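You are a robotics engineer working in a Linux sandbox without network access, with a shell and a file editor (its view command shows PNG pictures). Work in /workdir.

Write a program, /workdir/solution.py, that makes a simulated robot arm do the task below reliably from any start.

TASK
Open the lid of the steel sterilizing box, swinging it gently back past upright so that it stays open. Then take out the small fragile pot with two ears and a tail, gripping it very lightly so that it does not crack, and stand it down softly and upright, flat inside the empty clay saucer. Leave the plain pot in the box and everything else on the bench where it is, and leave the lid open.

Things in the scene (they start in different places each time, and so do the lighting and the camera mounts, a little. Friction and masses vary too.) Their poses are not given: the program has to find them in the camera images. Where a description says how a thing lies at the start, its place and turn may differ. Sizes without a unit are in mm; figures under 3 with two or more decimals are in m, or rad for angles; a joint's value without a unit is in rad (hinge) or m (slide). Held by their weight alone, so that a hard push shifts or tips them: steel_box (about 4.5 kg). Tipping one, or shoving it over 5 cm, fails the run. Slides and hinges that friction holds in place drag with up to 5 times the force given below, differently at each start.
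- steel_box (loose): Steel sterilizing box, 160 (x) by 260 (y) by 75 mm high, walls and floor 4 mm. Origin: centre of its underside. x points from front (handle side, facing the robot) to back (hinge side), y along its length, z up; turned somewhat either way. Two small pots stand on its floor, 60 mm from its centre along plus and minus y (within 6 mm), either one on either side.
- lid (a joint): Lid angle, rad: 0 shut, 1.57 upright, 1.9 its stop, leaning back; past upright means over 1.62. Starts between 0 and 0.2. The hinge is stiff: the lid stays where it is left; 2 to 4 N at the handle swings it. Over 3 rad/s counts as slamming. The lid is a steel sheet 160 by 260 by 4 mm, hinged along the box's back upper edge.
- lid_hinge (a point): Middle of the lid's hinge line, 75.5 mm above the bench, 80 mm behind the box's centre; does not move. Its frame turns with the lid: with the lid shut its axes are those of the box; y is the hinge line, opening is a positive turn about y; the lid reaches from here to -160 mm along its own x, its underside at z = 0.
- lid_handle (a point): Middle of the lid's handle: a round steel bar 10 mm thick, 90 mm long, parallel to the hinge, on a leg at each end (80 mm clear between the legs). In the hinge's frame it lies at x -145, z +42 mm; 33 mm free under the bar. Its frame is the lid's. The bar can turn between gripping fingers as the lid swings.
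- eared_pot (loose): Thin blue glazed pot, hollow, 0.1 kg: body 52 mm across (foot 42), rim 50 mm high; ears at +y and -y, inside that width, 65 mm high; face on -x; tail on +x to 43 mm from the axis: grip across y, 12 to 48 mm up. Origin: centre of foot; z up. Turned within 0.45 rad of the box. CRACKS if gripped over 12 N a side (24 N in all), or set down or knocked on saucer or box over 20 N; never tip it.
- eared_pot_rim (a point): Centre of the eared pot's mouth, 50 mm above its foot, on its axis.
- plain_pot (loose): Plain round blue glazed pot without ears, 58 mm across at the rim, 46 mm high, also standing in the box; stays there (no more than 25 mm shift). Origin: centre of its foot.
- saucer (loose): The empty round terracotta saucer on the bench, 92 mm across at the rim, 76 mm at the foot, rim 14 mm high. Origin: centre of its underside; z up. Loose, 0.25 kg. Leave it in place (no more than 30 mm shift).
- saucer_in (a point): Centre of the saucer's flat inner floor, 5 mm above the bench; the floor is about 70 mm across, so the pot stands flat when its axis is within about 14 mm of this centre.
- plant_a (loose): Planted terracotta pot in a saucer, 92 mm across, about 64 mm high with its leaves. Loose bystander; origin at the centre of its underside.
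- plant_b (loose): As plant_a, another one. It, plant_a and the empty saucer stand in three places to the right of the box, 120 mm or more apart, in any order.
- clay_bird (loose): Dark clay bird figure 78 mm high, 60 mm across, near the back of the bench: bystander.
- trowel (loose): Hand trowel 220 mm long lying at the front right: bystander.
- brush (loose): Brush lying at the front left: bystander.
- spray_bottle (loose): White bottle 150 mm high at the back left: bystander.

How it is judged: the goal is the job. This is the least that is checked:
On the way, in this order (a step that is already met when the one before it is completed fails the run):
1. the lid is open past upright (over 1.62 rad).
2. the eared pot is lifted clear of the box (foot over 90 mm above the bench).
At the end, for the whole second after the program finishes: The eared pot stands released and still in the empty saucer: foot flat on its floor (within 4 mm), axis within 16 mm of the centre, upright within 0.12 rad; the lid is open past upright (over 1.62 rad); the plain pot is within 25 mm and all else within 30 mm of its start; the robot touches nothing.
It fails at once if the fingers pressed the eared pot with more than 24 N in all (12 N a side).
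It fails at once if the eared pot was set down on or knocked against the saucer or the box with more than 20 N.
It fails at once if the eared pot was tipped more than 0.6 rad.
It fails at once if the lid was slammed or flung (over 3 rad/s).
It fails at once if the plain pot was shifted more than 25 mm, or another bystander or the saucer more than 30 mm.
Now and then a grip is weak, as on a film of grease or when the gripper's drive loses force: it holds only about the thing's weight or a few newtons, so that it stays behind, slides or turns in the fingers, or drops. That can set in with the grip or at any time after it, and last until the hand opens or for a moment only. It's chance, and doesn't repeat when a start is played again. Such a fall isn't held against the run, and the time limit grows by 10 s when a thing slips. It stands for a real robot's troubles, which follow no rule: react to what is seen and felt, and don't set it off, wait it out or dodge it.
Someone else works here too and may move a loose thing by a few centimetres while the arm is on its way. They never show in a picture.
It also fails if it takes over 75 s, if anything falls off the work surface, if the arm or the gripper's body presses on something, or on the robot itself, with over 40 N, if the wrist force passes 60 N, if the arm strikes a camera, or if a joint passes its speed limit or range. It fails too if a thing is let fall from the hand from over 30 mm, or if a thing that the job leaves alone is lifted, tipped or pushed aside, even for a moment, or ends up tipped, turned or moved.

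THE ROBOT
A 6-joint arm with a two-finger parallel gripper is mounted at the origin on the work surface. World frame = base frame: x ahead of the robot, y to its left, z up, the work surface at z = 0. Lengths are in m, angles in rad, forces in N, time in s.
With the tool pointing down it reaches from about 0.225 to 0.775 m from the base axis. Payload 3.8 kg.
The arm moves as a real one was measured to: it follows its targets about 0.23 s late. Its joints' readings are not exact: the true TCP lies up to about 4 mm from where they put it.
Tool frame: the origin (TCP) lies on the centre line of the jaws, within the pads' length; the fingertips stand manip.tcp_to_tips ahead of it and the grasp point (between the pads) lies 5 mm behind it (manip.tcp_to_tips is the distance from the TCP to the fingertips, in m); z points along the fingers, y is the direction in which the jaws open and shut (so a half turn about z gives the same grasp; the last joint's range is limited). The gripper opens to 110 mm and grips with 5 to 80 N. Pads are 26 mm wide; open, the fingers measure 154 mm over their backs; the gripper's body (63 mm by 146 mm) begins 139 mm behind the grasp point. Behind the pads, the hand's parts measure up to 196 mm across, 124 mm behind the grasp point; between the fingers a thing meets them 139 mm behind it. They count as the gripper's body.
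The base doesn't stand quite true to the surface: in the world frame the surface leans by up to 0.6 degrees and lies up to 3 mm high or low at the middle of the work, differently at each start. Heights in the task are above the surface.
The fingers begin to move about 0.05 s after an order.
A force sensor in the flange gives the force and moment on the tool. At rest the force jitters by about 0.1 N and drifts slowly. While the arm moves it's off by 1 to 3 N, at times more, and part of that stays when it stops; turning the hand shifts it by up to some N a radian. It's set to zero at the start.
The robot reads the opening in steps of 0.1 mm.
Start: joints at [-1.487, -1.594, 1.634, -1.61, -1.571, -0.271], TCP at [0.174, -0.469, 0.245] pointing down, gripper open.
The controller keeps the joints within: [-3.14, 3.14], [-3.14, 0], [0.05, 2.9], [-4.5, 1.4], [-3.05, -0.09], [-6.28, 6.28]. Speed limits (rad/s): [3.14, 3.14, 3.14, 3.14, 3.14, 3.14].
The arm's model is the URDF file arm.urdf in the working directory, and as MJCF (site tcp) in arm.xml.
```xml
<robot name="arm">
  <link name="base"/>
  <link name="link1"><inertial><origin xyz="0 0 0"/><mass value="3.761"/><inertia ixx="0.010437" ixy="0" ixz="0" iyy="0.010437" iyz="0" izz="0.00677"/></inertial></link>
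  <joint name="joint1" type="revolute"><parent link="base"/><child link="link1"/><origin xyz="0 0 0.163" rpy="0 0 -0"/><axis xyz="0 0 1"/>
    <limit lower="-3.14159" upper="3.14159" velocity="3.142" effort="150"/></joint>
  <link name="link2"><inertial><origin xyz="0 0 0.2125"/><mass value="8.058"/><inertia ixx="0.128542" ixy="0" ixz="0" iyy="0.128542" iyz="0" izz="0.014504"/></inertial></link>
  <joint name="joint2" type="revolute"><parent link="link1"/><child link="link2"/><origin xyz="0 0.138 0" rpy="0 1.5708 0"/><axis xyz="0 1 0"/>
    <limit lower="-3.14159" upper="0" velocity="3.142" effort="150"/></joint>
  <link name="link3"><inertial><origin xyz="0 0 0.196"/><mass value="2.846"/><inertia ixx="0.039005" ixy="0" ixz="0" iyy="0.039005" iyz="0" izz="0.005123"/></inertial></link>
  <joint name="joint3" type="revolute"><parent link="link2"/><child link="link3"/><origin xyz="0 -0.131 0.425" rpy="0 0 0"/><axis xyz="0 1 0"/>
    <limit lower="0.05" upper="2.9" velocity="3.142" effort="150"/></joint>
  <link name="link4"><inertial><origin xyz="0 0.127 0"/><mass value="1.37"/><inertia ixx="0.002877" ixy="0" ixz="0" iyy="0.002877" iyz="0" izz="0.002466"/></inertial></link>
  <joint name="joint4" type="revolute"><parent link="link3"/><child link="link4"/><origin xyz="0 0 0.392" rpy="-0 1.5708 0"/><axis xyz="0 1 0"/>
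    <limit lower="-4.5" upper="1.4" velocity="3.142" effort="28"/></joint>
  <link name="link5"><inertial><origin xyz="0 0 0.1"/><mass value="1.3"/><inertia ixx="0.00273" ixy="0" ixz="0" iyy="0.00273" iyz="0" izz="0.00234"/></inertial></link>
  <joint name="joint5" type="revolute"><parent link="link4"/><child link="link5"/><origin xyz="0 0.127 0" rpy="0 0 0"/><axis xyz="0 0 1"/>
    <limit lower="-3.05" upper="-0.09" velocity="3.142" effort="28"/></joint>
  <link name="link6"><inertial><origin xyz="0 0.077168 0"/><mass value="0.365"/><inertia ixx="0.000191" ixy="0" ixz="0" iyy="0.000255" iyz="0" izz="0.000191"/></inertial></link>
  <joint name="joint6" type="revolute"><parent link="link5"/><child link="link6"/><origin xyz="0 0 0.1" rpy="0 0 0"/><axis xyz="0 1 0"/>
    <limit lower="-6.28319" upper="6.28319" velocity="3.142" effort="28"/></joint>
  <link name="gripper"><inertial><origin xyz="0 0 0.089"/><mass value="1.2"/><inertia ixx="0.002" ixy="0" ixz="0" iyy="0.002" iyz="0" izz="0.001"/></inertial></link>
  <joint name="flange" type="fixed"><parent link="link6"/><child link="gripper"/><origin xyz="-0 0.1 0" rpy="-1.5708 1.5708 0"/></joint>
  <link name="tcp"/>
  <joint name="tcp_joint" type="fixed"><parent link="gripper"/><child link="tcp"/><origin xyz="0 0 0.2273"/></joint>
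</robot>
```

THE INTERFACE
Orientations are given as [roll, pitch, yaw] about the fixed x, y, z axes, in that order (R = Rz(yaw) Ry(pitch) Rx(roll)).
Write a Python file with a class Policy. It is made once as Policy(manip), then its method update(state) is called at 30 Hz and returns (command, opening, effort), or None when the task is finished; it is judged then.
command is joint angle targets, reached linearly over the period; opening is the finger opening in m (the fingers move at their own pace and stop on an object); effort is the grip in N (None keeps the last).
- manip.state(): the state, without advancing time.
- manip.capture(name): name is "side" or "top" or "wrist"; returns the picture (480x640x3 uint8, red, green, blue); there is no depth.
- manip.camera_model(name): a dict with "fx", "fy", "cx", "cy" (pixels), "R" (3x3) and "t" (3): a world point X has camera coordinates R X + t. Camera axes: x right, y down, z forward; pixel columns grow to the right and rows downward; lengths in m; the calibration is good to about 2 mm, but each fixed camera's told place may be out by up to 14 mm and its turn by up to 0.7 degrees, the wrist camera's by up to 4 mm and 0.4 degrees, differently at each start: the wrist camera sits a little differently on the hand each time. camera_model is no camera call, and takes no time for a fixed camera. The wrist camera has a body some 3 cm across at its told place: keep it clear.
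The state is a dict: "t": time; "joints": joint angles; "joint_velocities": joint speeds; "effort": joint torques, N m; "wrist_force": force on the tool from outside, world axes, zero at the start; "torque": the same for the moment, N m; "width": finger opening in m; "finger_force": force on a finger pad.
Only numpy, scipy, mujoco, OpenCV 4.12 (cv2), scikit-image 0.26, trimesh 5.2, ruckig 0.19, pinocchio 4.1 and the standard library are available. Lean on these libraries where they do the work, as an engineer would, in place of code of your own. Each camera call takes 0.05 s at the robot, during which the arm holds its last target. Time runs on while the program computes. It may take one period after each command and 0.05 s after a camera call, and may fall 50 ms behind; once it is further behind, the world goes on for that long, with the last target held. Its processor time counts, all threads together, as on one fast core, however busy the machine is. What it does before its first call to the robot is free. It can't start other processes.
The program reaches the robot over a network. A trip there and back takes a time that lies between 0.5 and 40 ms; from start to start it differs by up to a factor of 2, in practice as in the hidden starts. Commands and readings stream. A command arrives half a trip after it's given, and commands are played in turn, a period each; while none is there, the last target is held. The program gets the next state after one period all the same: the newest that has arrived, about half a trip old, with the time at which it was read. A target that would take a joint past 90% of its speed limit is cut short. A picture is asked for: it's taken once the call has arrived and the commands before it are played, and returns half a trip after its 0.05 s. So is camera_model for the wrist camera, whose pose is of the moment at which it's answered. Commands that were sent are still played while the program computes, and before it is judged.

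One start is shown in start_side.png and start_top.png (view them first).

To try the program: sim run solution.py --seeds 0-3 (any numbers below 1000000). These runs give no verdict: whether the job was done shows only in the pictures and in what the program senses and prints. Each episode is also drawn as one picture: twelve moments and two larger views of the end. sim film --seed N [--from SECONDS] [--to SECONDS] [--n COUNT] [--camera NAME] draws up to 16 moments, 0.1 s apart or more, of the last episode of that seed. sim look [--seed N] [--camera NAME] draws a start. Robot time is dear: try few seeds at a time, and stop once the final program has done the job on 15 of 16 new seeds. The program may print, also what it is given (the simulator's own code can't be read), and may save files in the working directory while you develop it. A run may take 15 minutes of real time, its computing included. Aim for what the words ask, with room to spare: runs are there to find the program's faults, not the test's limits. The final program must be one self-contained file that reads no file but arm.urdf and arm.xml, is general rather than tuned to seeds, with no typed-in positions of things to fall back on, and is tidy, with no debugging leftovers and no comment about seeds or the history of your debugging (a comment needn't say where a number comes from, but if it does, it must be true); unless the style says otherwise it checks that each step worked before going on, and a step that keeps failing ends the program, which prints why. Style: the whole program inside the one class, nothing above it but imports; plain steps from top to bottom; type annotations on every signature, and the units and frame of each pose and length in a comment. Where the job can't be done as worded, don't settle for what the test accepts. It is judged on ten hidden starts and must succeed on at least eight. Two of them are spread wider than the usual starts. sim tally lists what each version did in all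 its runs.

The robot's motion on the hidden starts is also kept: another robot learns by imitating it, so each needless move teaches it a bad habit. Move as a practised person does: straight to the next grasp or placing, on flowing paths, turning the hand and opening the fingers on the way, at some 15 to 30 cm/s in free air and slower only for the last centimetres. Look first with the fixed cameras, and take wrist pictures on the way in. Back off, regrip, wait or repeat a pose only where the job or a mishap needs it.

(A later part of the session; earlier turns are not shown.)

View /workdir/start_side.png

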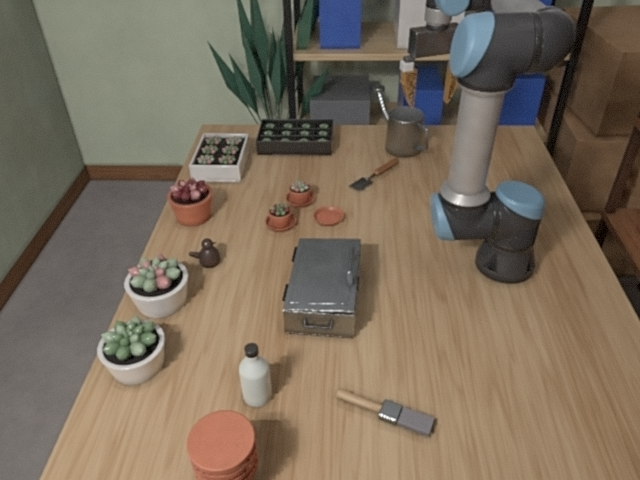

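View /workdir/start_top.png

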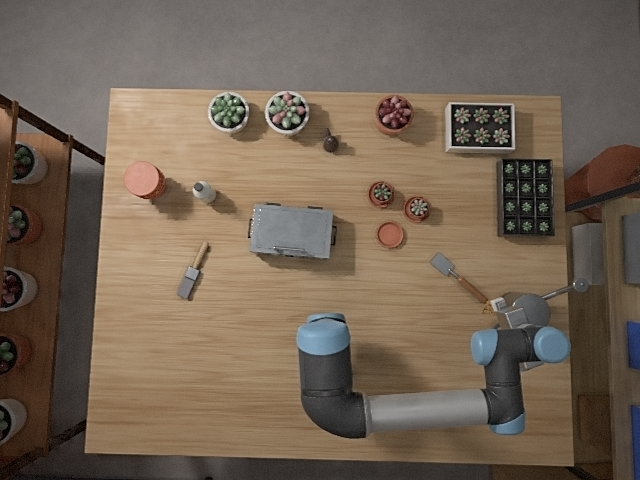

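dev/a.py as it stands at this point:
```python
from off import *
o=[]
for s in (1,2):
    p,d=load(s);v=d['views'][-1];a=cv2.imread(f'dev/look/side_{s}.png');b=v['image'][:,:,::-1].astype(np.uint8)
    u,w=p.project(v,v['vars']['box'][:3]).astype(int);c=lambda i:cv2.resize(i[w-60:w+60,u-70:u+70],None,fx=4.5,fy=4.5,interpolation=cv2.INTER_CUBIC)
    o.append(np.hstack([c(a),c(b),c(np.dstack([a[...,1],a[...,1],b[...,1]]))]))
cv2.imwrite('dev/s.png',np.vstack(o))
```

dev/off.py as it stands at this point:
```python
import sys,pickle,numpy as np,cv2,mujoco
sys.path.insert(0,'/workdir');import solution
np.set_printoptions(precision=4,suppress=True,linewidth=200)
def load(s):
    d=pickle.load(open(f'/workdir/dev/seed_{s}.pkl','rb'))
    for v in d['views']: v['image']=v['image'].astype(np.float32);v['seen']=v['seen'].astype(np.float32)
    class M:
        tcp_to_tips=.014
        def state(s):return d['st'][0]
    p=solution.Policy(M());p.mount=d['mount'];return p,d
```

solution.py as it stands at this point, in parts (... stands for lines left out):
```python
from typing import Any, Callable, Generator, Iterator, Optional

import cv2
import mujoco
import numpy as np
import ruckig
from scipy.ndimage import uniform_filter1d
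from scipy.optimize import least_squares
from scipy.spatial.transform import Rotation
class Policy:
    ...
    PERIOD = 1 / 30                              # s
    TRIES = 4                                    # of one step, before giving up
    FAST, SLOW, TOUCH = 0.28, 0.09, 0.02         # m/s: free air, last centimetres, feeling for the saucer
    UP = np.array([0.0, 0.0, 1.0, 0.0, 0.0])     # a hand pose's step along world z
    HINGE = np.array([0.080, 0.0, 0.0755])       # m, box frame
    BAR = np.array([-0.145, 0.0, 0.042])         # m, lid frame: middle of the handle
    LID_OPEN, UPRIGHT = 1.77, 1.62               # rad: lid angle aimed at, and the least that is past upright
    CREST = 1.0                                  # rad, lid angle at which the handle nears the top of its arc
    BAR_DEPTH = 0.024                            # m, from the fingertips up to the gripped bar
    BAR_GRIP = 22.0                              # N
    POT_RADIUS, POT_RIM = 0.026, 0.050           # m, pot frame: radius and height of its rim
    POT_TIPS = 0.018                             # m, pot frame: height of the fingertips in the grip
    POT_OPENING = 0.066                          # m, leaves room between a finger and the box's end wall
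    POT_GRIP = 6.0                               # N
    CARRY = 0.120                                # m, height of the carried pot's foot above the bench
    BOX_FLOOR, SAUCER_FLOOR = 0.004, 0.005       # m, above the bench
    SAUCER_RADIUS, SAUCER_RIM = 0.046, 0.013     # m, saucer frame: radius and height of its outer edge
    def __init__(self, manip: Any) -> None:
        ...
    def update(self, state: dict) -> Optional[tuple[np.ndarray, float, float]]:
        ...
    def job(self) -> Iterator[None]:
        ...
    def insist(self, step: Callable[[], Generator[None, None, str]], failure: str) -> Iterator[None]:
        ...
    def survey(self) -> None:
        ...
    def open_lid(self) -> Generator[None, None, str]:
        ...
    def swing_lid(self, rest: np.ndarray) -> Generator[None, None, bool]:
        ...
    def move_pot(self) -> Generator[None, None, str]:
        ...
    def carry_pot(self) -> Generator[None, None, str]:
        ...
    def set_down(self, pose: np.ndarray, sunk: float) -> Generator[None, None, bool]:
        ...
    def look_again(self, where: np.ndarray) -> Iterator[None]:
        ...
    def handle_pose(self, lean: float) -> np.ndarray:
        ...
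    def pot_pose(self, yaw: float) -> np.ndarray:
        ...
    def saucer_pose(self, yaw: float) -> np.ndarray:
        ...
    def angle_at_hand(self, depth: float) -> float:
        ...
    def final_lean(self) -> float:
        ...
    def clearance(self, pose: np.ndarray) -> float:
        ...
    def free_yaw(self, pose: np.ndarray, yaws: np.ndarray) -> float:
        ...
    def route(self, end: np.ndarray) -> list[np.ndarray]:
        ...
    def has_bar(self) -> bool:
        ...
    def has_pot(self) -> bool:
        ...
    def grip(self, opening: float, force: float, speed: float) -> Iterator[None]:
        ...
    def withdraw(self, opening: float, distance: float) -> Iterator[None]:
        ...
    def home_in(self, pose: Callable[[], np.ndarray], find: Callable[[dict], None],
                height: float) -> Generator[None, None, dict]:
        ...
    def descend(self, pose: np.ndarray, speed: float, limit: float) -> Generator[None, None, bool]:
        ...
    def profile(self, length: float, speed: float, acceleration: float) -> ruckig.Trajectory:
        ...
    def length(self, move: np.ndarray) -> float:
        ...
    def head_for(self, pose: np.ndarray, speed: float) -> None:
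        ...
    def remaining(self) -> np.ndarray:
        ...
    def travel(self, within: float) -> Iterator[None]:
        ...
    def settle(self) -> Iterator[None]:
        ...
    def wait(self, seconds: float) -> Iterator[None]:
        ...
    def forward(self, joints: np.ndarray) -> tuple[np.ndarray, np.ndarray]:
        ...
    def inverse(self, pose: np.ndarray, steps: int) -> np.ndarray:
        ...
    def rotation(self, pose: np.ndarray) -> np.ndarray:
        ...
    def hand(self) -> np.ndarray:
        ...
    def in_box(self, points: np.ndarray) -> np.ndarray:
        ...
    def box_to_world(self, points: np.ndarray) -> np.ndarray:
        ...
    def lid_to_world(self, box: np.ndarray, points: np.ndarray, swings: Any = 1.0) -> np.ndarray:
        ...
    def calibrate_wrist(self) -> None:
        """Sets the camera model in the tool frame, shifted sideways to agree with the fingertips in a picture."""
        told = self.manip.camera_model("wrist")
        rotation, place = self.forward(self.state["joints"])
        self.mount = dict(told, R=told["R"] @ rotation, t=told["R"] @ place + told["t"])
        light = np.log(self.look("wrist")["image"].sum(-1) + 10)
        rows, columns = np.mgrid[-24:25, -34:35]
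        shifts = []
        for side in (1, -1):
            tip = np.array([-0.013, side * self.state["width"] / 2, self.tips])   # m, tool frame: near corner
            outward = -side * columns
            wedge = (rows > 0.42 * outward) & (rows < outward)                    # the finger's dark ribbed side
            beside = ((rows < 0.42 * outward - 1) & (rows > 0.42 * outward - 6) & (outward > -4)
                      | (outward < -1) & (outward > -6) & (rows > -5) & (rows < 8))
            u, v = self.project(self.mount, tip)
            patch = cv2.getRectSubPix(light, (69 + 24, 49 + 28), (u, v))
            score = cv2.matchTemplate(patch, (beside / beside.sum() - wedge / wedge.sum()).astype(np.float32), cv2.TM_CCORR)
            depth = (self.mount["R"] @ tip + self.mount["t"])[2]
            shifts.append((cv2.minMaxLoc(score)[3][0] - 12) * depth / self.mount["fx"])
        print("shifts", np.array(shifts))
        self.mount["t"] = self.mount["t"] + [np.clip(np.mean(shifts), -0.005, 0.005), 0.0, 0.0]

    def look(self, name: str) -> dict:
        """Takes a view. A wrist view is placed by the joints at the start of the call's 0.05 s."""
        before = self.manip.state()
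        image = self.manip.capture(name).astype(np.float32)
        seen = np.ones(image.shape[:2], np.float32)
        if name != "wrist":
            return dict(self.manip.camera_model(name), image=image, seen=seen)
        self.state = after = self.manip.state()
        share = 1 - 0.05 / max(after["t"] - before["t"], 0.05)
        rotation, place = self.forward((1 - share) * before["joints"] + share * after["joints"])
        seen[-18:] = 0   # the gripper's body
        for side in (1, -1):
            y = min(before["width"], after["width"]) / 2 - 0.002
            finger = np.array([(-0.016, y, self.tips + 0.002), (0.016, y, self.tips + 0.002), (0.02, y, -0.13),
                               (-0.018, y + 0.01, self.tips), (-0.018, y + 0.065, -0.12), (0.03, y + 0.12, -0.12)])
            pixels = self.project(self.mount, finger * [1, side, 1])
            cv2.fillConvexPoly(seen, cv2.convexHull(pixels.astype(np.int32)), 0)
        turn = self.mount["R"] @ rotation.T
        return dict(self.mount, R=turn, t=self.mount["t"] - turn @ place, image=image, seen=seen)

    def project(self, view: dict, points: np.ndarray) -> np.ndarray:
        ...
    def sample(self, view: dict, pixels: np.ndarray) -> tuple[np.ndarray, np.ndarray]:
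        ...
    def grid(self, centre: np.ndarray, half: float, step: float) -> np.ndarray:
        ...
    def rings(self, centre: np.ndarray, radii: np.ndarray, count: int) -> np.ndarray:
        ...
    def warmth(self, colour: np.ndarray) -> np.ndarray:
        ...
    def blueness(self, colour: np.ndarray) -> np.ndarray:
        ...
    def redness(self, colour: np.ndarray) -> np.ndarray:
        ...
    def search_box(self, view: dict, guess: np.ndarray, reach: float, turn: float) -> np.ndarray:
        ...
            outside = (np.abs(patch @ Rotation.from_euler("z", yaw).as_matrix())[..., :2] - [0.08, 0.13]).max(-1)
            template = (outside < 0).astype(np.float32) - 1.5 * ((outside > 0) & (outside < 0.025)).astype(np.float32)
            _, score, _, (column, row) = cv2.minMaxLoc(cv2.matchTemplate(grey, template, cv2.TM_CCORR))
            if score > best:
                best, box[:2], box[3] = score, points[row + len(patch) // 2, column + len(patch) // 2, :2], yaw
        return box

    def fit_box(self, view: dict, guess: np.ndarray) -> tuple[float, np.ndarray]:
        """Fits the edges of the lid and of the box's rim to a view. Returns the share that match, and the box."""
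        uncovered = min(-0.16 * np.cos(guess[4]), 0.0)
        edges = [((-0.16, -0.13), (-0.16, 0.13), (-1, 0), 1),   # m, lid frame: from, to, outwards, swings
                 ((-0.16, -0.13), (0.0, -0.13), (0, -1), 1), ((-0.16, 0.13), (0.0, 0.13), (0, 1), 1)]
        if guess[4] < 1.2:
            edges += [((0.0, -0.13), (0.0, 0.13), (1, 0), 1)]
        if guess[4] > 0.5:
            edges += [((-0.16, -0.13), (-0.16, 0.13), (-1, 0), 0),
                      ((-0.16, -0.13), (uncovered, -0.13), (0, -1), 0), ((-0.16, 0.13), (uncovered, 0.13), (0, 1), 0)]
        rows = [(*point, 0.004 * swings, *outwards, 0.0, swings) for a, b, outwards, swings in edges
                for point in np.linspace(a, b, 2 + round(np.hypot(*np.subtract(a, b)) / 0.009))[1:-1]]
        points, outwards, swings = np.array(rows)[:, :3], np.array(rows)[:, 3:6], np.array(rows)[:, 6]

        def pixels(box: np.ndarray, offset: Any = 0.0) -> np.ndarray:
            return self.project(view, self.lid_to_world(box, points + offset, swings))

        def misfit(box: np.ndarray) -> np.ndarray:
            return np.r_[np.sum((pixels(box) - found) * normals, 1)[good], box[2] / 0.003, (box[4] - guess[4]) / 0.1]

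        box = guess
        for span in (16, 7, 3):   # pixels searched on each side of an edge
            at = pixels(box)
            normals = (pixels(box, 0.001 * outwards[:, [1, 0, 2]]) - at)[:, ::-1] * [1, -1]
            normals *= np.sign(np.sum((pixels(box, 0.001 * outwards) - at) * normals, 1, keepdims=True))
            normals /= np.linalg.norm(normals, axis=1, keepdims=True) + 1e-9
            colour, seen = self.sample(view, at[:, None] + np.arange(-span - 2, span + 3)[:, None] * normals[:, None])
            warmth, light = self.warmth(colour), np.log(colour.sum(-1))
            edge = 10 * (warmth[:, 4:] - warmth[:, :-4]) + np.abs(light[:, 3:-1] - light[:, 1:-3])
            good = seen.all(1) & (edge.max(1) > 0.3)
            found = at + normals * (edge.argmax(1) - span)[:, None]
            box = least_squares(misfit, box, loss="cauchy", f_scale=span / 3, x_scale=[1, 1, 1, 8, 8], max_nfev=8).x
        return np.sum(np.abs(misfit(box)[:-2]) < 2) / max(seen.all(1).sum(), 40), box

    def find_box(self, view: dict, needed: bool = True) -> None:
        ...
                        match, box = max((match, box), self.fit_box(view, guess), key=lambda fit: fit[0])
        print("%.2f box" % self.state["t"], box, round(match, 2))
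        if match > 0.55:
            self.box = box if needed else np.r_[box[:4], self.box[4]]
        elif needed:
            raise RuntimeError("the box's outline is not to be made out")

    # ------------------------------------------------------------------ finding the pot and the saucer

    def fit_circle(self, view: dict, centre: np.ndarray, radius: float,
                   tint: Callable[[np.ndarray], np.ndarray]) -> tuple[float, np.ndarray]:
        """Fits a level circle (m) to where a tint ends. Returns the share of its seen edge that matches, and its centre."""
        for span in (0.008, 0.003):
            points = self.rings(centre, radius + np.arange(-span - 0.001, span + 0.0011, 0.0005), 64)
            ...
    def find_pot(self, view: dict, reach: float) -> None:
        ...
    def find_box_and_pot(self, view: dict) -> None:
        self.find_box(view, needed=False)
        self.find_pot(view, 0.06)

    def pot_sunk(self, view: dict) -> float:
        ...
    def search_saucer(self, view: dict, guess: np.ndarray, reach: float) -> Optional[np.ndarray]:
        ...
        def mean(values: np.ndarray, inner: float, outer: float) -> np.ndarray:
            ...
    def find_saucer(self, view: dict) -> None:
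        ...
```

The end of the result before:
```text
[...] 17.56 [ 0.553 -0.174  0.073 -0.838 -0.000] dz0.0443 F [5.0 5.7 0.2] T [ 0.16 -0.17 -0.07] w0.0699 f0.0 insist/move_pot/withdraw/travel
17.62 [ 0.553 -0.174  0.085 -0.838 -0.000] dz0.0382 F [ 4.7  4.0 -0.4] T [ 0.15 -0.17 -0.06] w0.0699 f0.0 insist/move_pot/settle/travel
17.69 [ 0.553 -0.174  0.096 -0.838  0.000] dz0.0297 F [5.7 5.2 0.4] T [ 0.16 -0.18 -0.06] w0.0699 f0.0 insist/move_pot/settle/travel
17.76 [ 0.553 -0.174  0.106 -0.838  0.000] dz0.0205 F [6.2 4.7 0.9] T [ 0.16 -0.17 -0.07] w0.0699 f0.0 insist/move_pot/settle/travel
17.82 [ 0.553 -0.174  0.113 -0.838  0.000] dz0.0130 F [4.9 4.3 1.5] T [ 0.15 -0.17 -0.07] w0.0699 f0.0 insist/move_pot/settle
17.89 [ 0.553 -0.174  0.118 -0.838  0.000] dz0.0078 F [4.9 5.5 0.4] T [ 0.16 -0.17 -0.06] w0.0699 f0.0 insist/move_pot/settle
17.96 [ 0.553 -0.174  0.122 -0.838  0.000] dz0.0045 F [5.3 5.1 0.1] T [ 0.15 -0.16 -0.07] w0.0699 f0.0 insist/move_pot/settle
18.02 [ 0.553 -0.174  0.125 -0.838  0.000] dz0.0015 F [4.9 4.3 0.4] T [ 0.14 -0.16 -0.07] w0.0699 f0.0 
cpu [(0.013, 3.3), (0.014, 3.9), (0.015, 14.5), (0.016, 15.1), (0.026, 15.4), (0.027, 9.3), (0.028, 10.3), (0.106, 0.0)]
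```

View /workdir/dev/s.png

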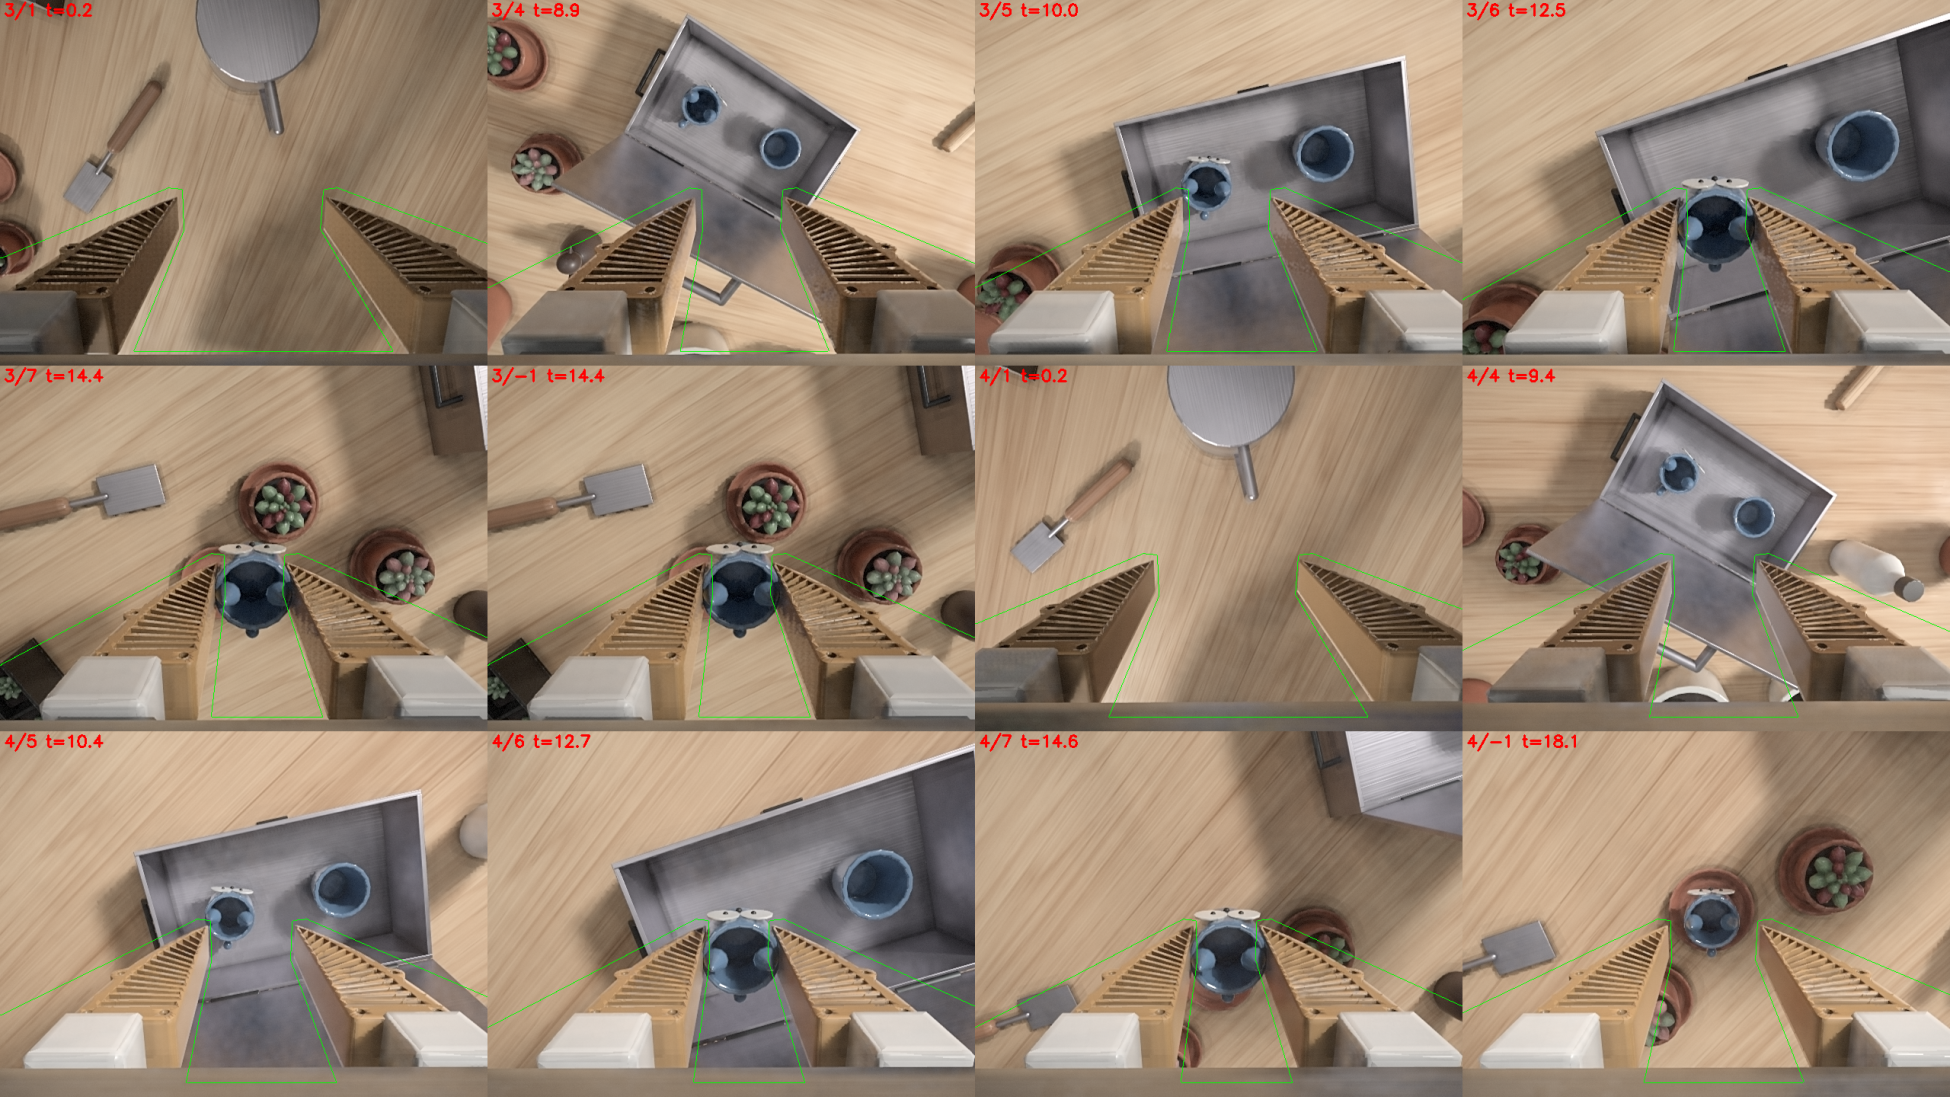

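```bash
cd /workdir; python - <<'E'
s=open('solution.py').read()
def rep(a,b):
    global s
    assert a in s,a
    s=s.replace(a,b)
a=s.index("        shifts = []\n");b=s.index("    def look(self, name")
s=s[:a]+'''        score = 0.0
        for side in (1, -1):
            tip = np.array([-0.013, side * self.state["width"] / 2, self.tips])   # m, tool frame: its near corner
            outward = -side * columns
            wedge = (rows > 0.42 * outward) & (rows < outward)                    # the finger's dark ribbed side
            beside = ((rows < 0.42 * outward - 1) & (rows > 0.42 * outward - 6) & (outward > -4)
                      | (outward < -1) & (outward > -6) & (rows > -5) & (rows < 8))
            patch = cv2.getRectSubPix(light, (69 + 24, 49 + 28), tuple(self.project(self.mount, tip)))
            template = (beside / beside.sum() - wedge / wedge.sum()).astype(np.float32)
            score = score + cv2.GaussianBlur(cv2.matchTemplate(patch, template, cv2.TM_CCORR), (0, 0), 1.0)
        depth = (self.mount["R"] @ tip + self.mount["t"])[2]
        shift = (cv2.minMaxLoc(score)[3][0] - 12) * depth / self.mount["fx"]
        print("shift", round(shift, 4))
        self.mount["t"] = self.mount["t"] + [shift, 0.0, 0.0]

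'''+s[b:]
rep("def fit_box(self, view: dict, guess: np.ndarray) -> tuple[float, np.ndarray]:","def fit_box(self, view: dict, guess: np.ndarray, free: list[int]) -> tuple[float, np.ndarray]:")
a=s.index("        def misfit(box");b=s.index("        for span in (16, 7, 3)")
s=s[:a]+'''        def misfit(values: np.ndarray) -> np.ndarray:
            box[free] = values
            return np.r_[np.sum((pixels(box) - found) * normals, 1)[good], box[2] / 0.003, (box[4] - guess[4]) / 0.1]

        box = guess.copy()
'''+s[b:]
a=s.index("            box = least_squares(misfit, box");b=s.index("    # ------------------------------------------------------------------ finding the pot")
s=s[:a]+'''            box[free] = least_squares(misfit, box[free], loss="soft_l1" if span > 10 else "cauchy", f_scale=min(span / 3, 2),
                                      x_scale="jac", max_nfev=8).x
        return np.sum(np.abs(misfit(box[free])[:-2]) < 2) / max(seen.all(1).sum(), 40), box

    def find_box(self, view: dict) -> None:
        """Updates the box from a wrist view: first tried where it was, then shifted, then at other lid angles."""
        free = [0, 1, 2, 3, 4] if self.box[4] < 0.5 else [0, 1, 3, 4]   # only a lid seen face on shows the height
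        match, box = self.fit_box(view, self.box, free)
        if match < 0.7:
            shifted = self.search_box(view, self.box, 0.07, 0.3)
            for change, start in product((0.0, -0.12, 0.12, -0.25, 0.25), (shifted, self.box)):
                guess = np.r_[start[:4], max(start[4] + change, 0.0)]
                match, box = max((match, box), self.fit_box(view, guess, free), key=lambda fit: fit[0])
                if match > 0.7:
                    break
        print("%.2f box" % self.state["t"], box, round(match, 2))
        if match < 0.5:
            raise RuntimeError("the box's outline is not to be made out")
        self.box = box

'''+s[b:]
rep('''        self.find_box(view, needed=False)
        self.find_pot(view, 0.06)
''','''        """Updates the pot from a close wrist view, and the box too if it was moved along with the pot."""
        before = self.pot.copy()
        self.find_pot(view, 0.06)
        if np.linalg.norm(self.pot[:2] - before[:2]) > 0.008:
            guesses = (self.box, self.box + np.r_[self.pot[:2] - before[:2], 0.0, 0.0, 0.0])
            match, box = max((self.fit_box(view, guess, [0, 1, 3]) for guess in guesses), key=lambda fit: fit[0])
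            if match > 0.5:
                self.box = box
''')
rep("from typing","from itertools import product\nfrom typing")
open('solution.py','w').write(s)
E
cat > dev/a.py <<'E'
from off import *
import time
p,d=load(1);told=dict(p.mount);S=[]
class M:
    def camera_model(s,n):
        R,t=p.forward(p.state['joints']);return dict(told,R=told['R']@R.T,t=told['t']-told['R']@R.T@t)
    def state(s):return d['st'][0]
    def capture(s,n):return img
told['t']=told['t']+[.004,0,0];p.manip=M();p.state=dict(p.state)
o=[]
for s in range(40):
    img=cv2.imread(f'dev/look/wrist_{s}.png')[:,:,::-1];p.calibrate_wrist();S.append(p.mount['t'][0]-told['t'][0])
    im=cv2.resize(img[:,:,::-1],None,fx=4,fy=4,interpolation=cv2.INTER_CUBIC);U=p.project(p.mount,np.array([[-.013,.0553,.014],[-.013,-.0553,.014]]))
    for u,v in U:cv2.line(im,(int(u*4+1.5),0),(int(u*4+1.5),4*256),(0,255,0))
    o.append(np.hstack([im[240*4:280*4,215*4:245*4],im[240*4:280*4,415*4:445*4]]))
print(np.mean(S),np.std(S));cv2.imwrite('dev/t.png',np.vstack([np.hstack(o[k:k+8]) for k in range(0,40,8)]))
o=[]
for s in (1,2,3,4):
    p,d=load(s);v=d['views'][4];p.box=v['vars']['box'];t=time.time();p.find_box(v);print(time.time()-t)
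    im=v['image'][:,:,::-1].astype(np.uint8).copy();C=np.array([[0,-.13,.004],[0,.13,.004],[-.16,.13,.004],[-.16,-.13,.004]])
    for sw,c in((1,C),(0,C*[1,1,0])):cv2.polylines(im,[(16*p.project(v,p.lid_to_world(p.box,c,sw))).round().astype(np.int32)],True,(0,255,0),1,cv2.LINE_AA,4)
    o.append(cv2.resize(im[:,40:580],None,fx=1.5,fy=1.5))
cv2.imwrite('dev/s.png',np.vstack([np.hstack(o[:2]),np.hstack(o[2:])]))
E
python dev/a.py | tr '\n' ' '
```

View /workdir/dev/s.png

View /workdir/dev/t.png

```text
shift 0.0006 shift -0.0034 shift 0.0 shift -0.0006 shift -0.0006 shift 0.0 shift 0.0011 shift -0.0011 shift -0.0023 shift 0.0011 shift -0.0034 shift 0.0006 shift -0.0011 shift 0.0017 shift 0.0 shift -0.0046 shift -0.0011 shift -0.0011 shift 0.0 shift -0.0029 shift 0.0 shift 0.0 shift 0.0 shift 0.0 shift -0.004 shift -0.0034 shift -0.0023 shift 0.0023 shift -0.0023 shift 0.0006 shift -0.0011 shift 0.0029 shift -0.0017 shift -0.0011 shift -0.0023 shift 0.0 shift 0.0011 shift -0.0017 shift 0.0 shift 0.0011 -0.0007275682119819629 0.0017071036251173162 0.00 box [0.4413 0.2747 0.0018 0.6703 1.7572] 0.85 0.016588926315307617 0.00 box [ 0.6066  0.2058 -0.0003 -0.3058  1.7681] 0.72 0.0918586254119873 0.00 box [ 0.4767  0.1081  0.0021 -0.2322  1.734 ] 0.78 0.015556097030639648 0.00 box [ 0.5223  0.2036  0.0014 -0.5304  1.749 ] 0.91 0.013734579086303711
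```

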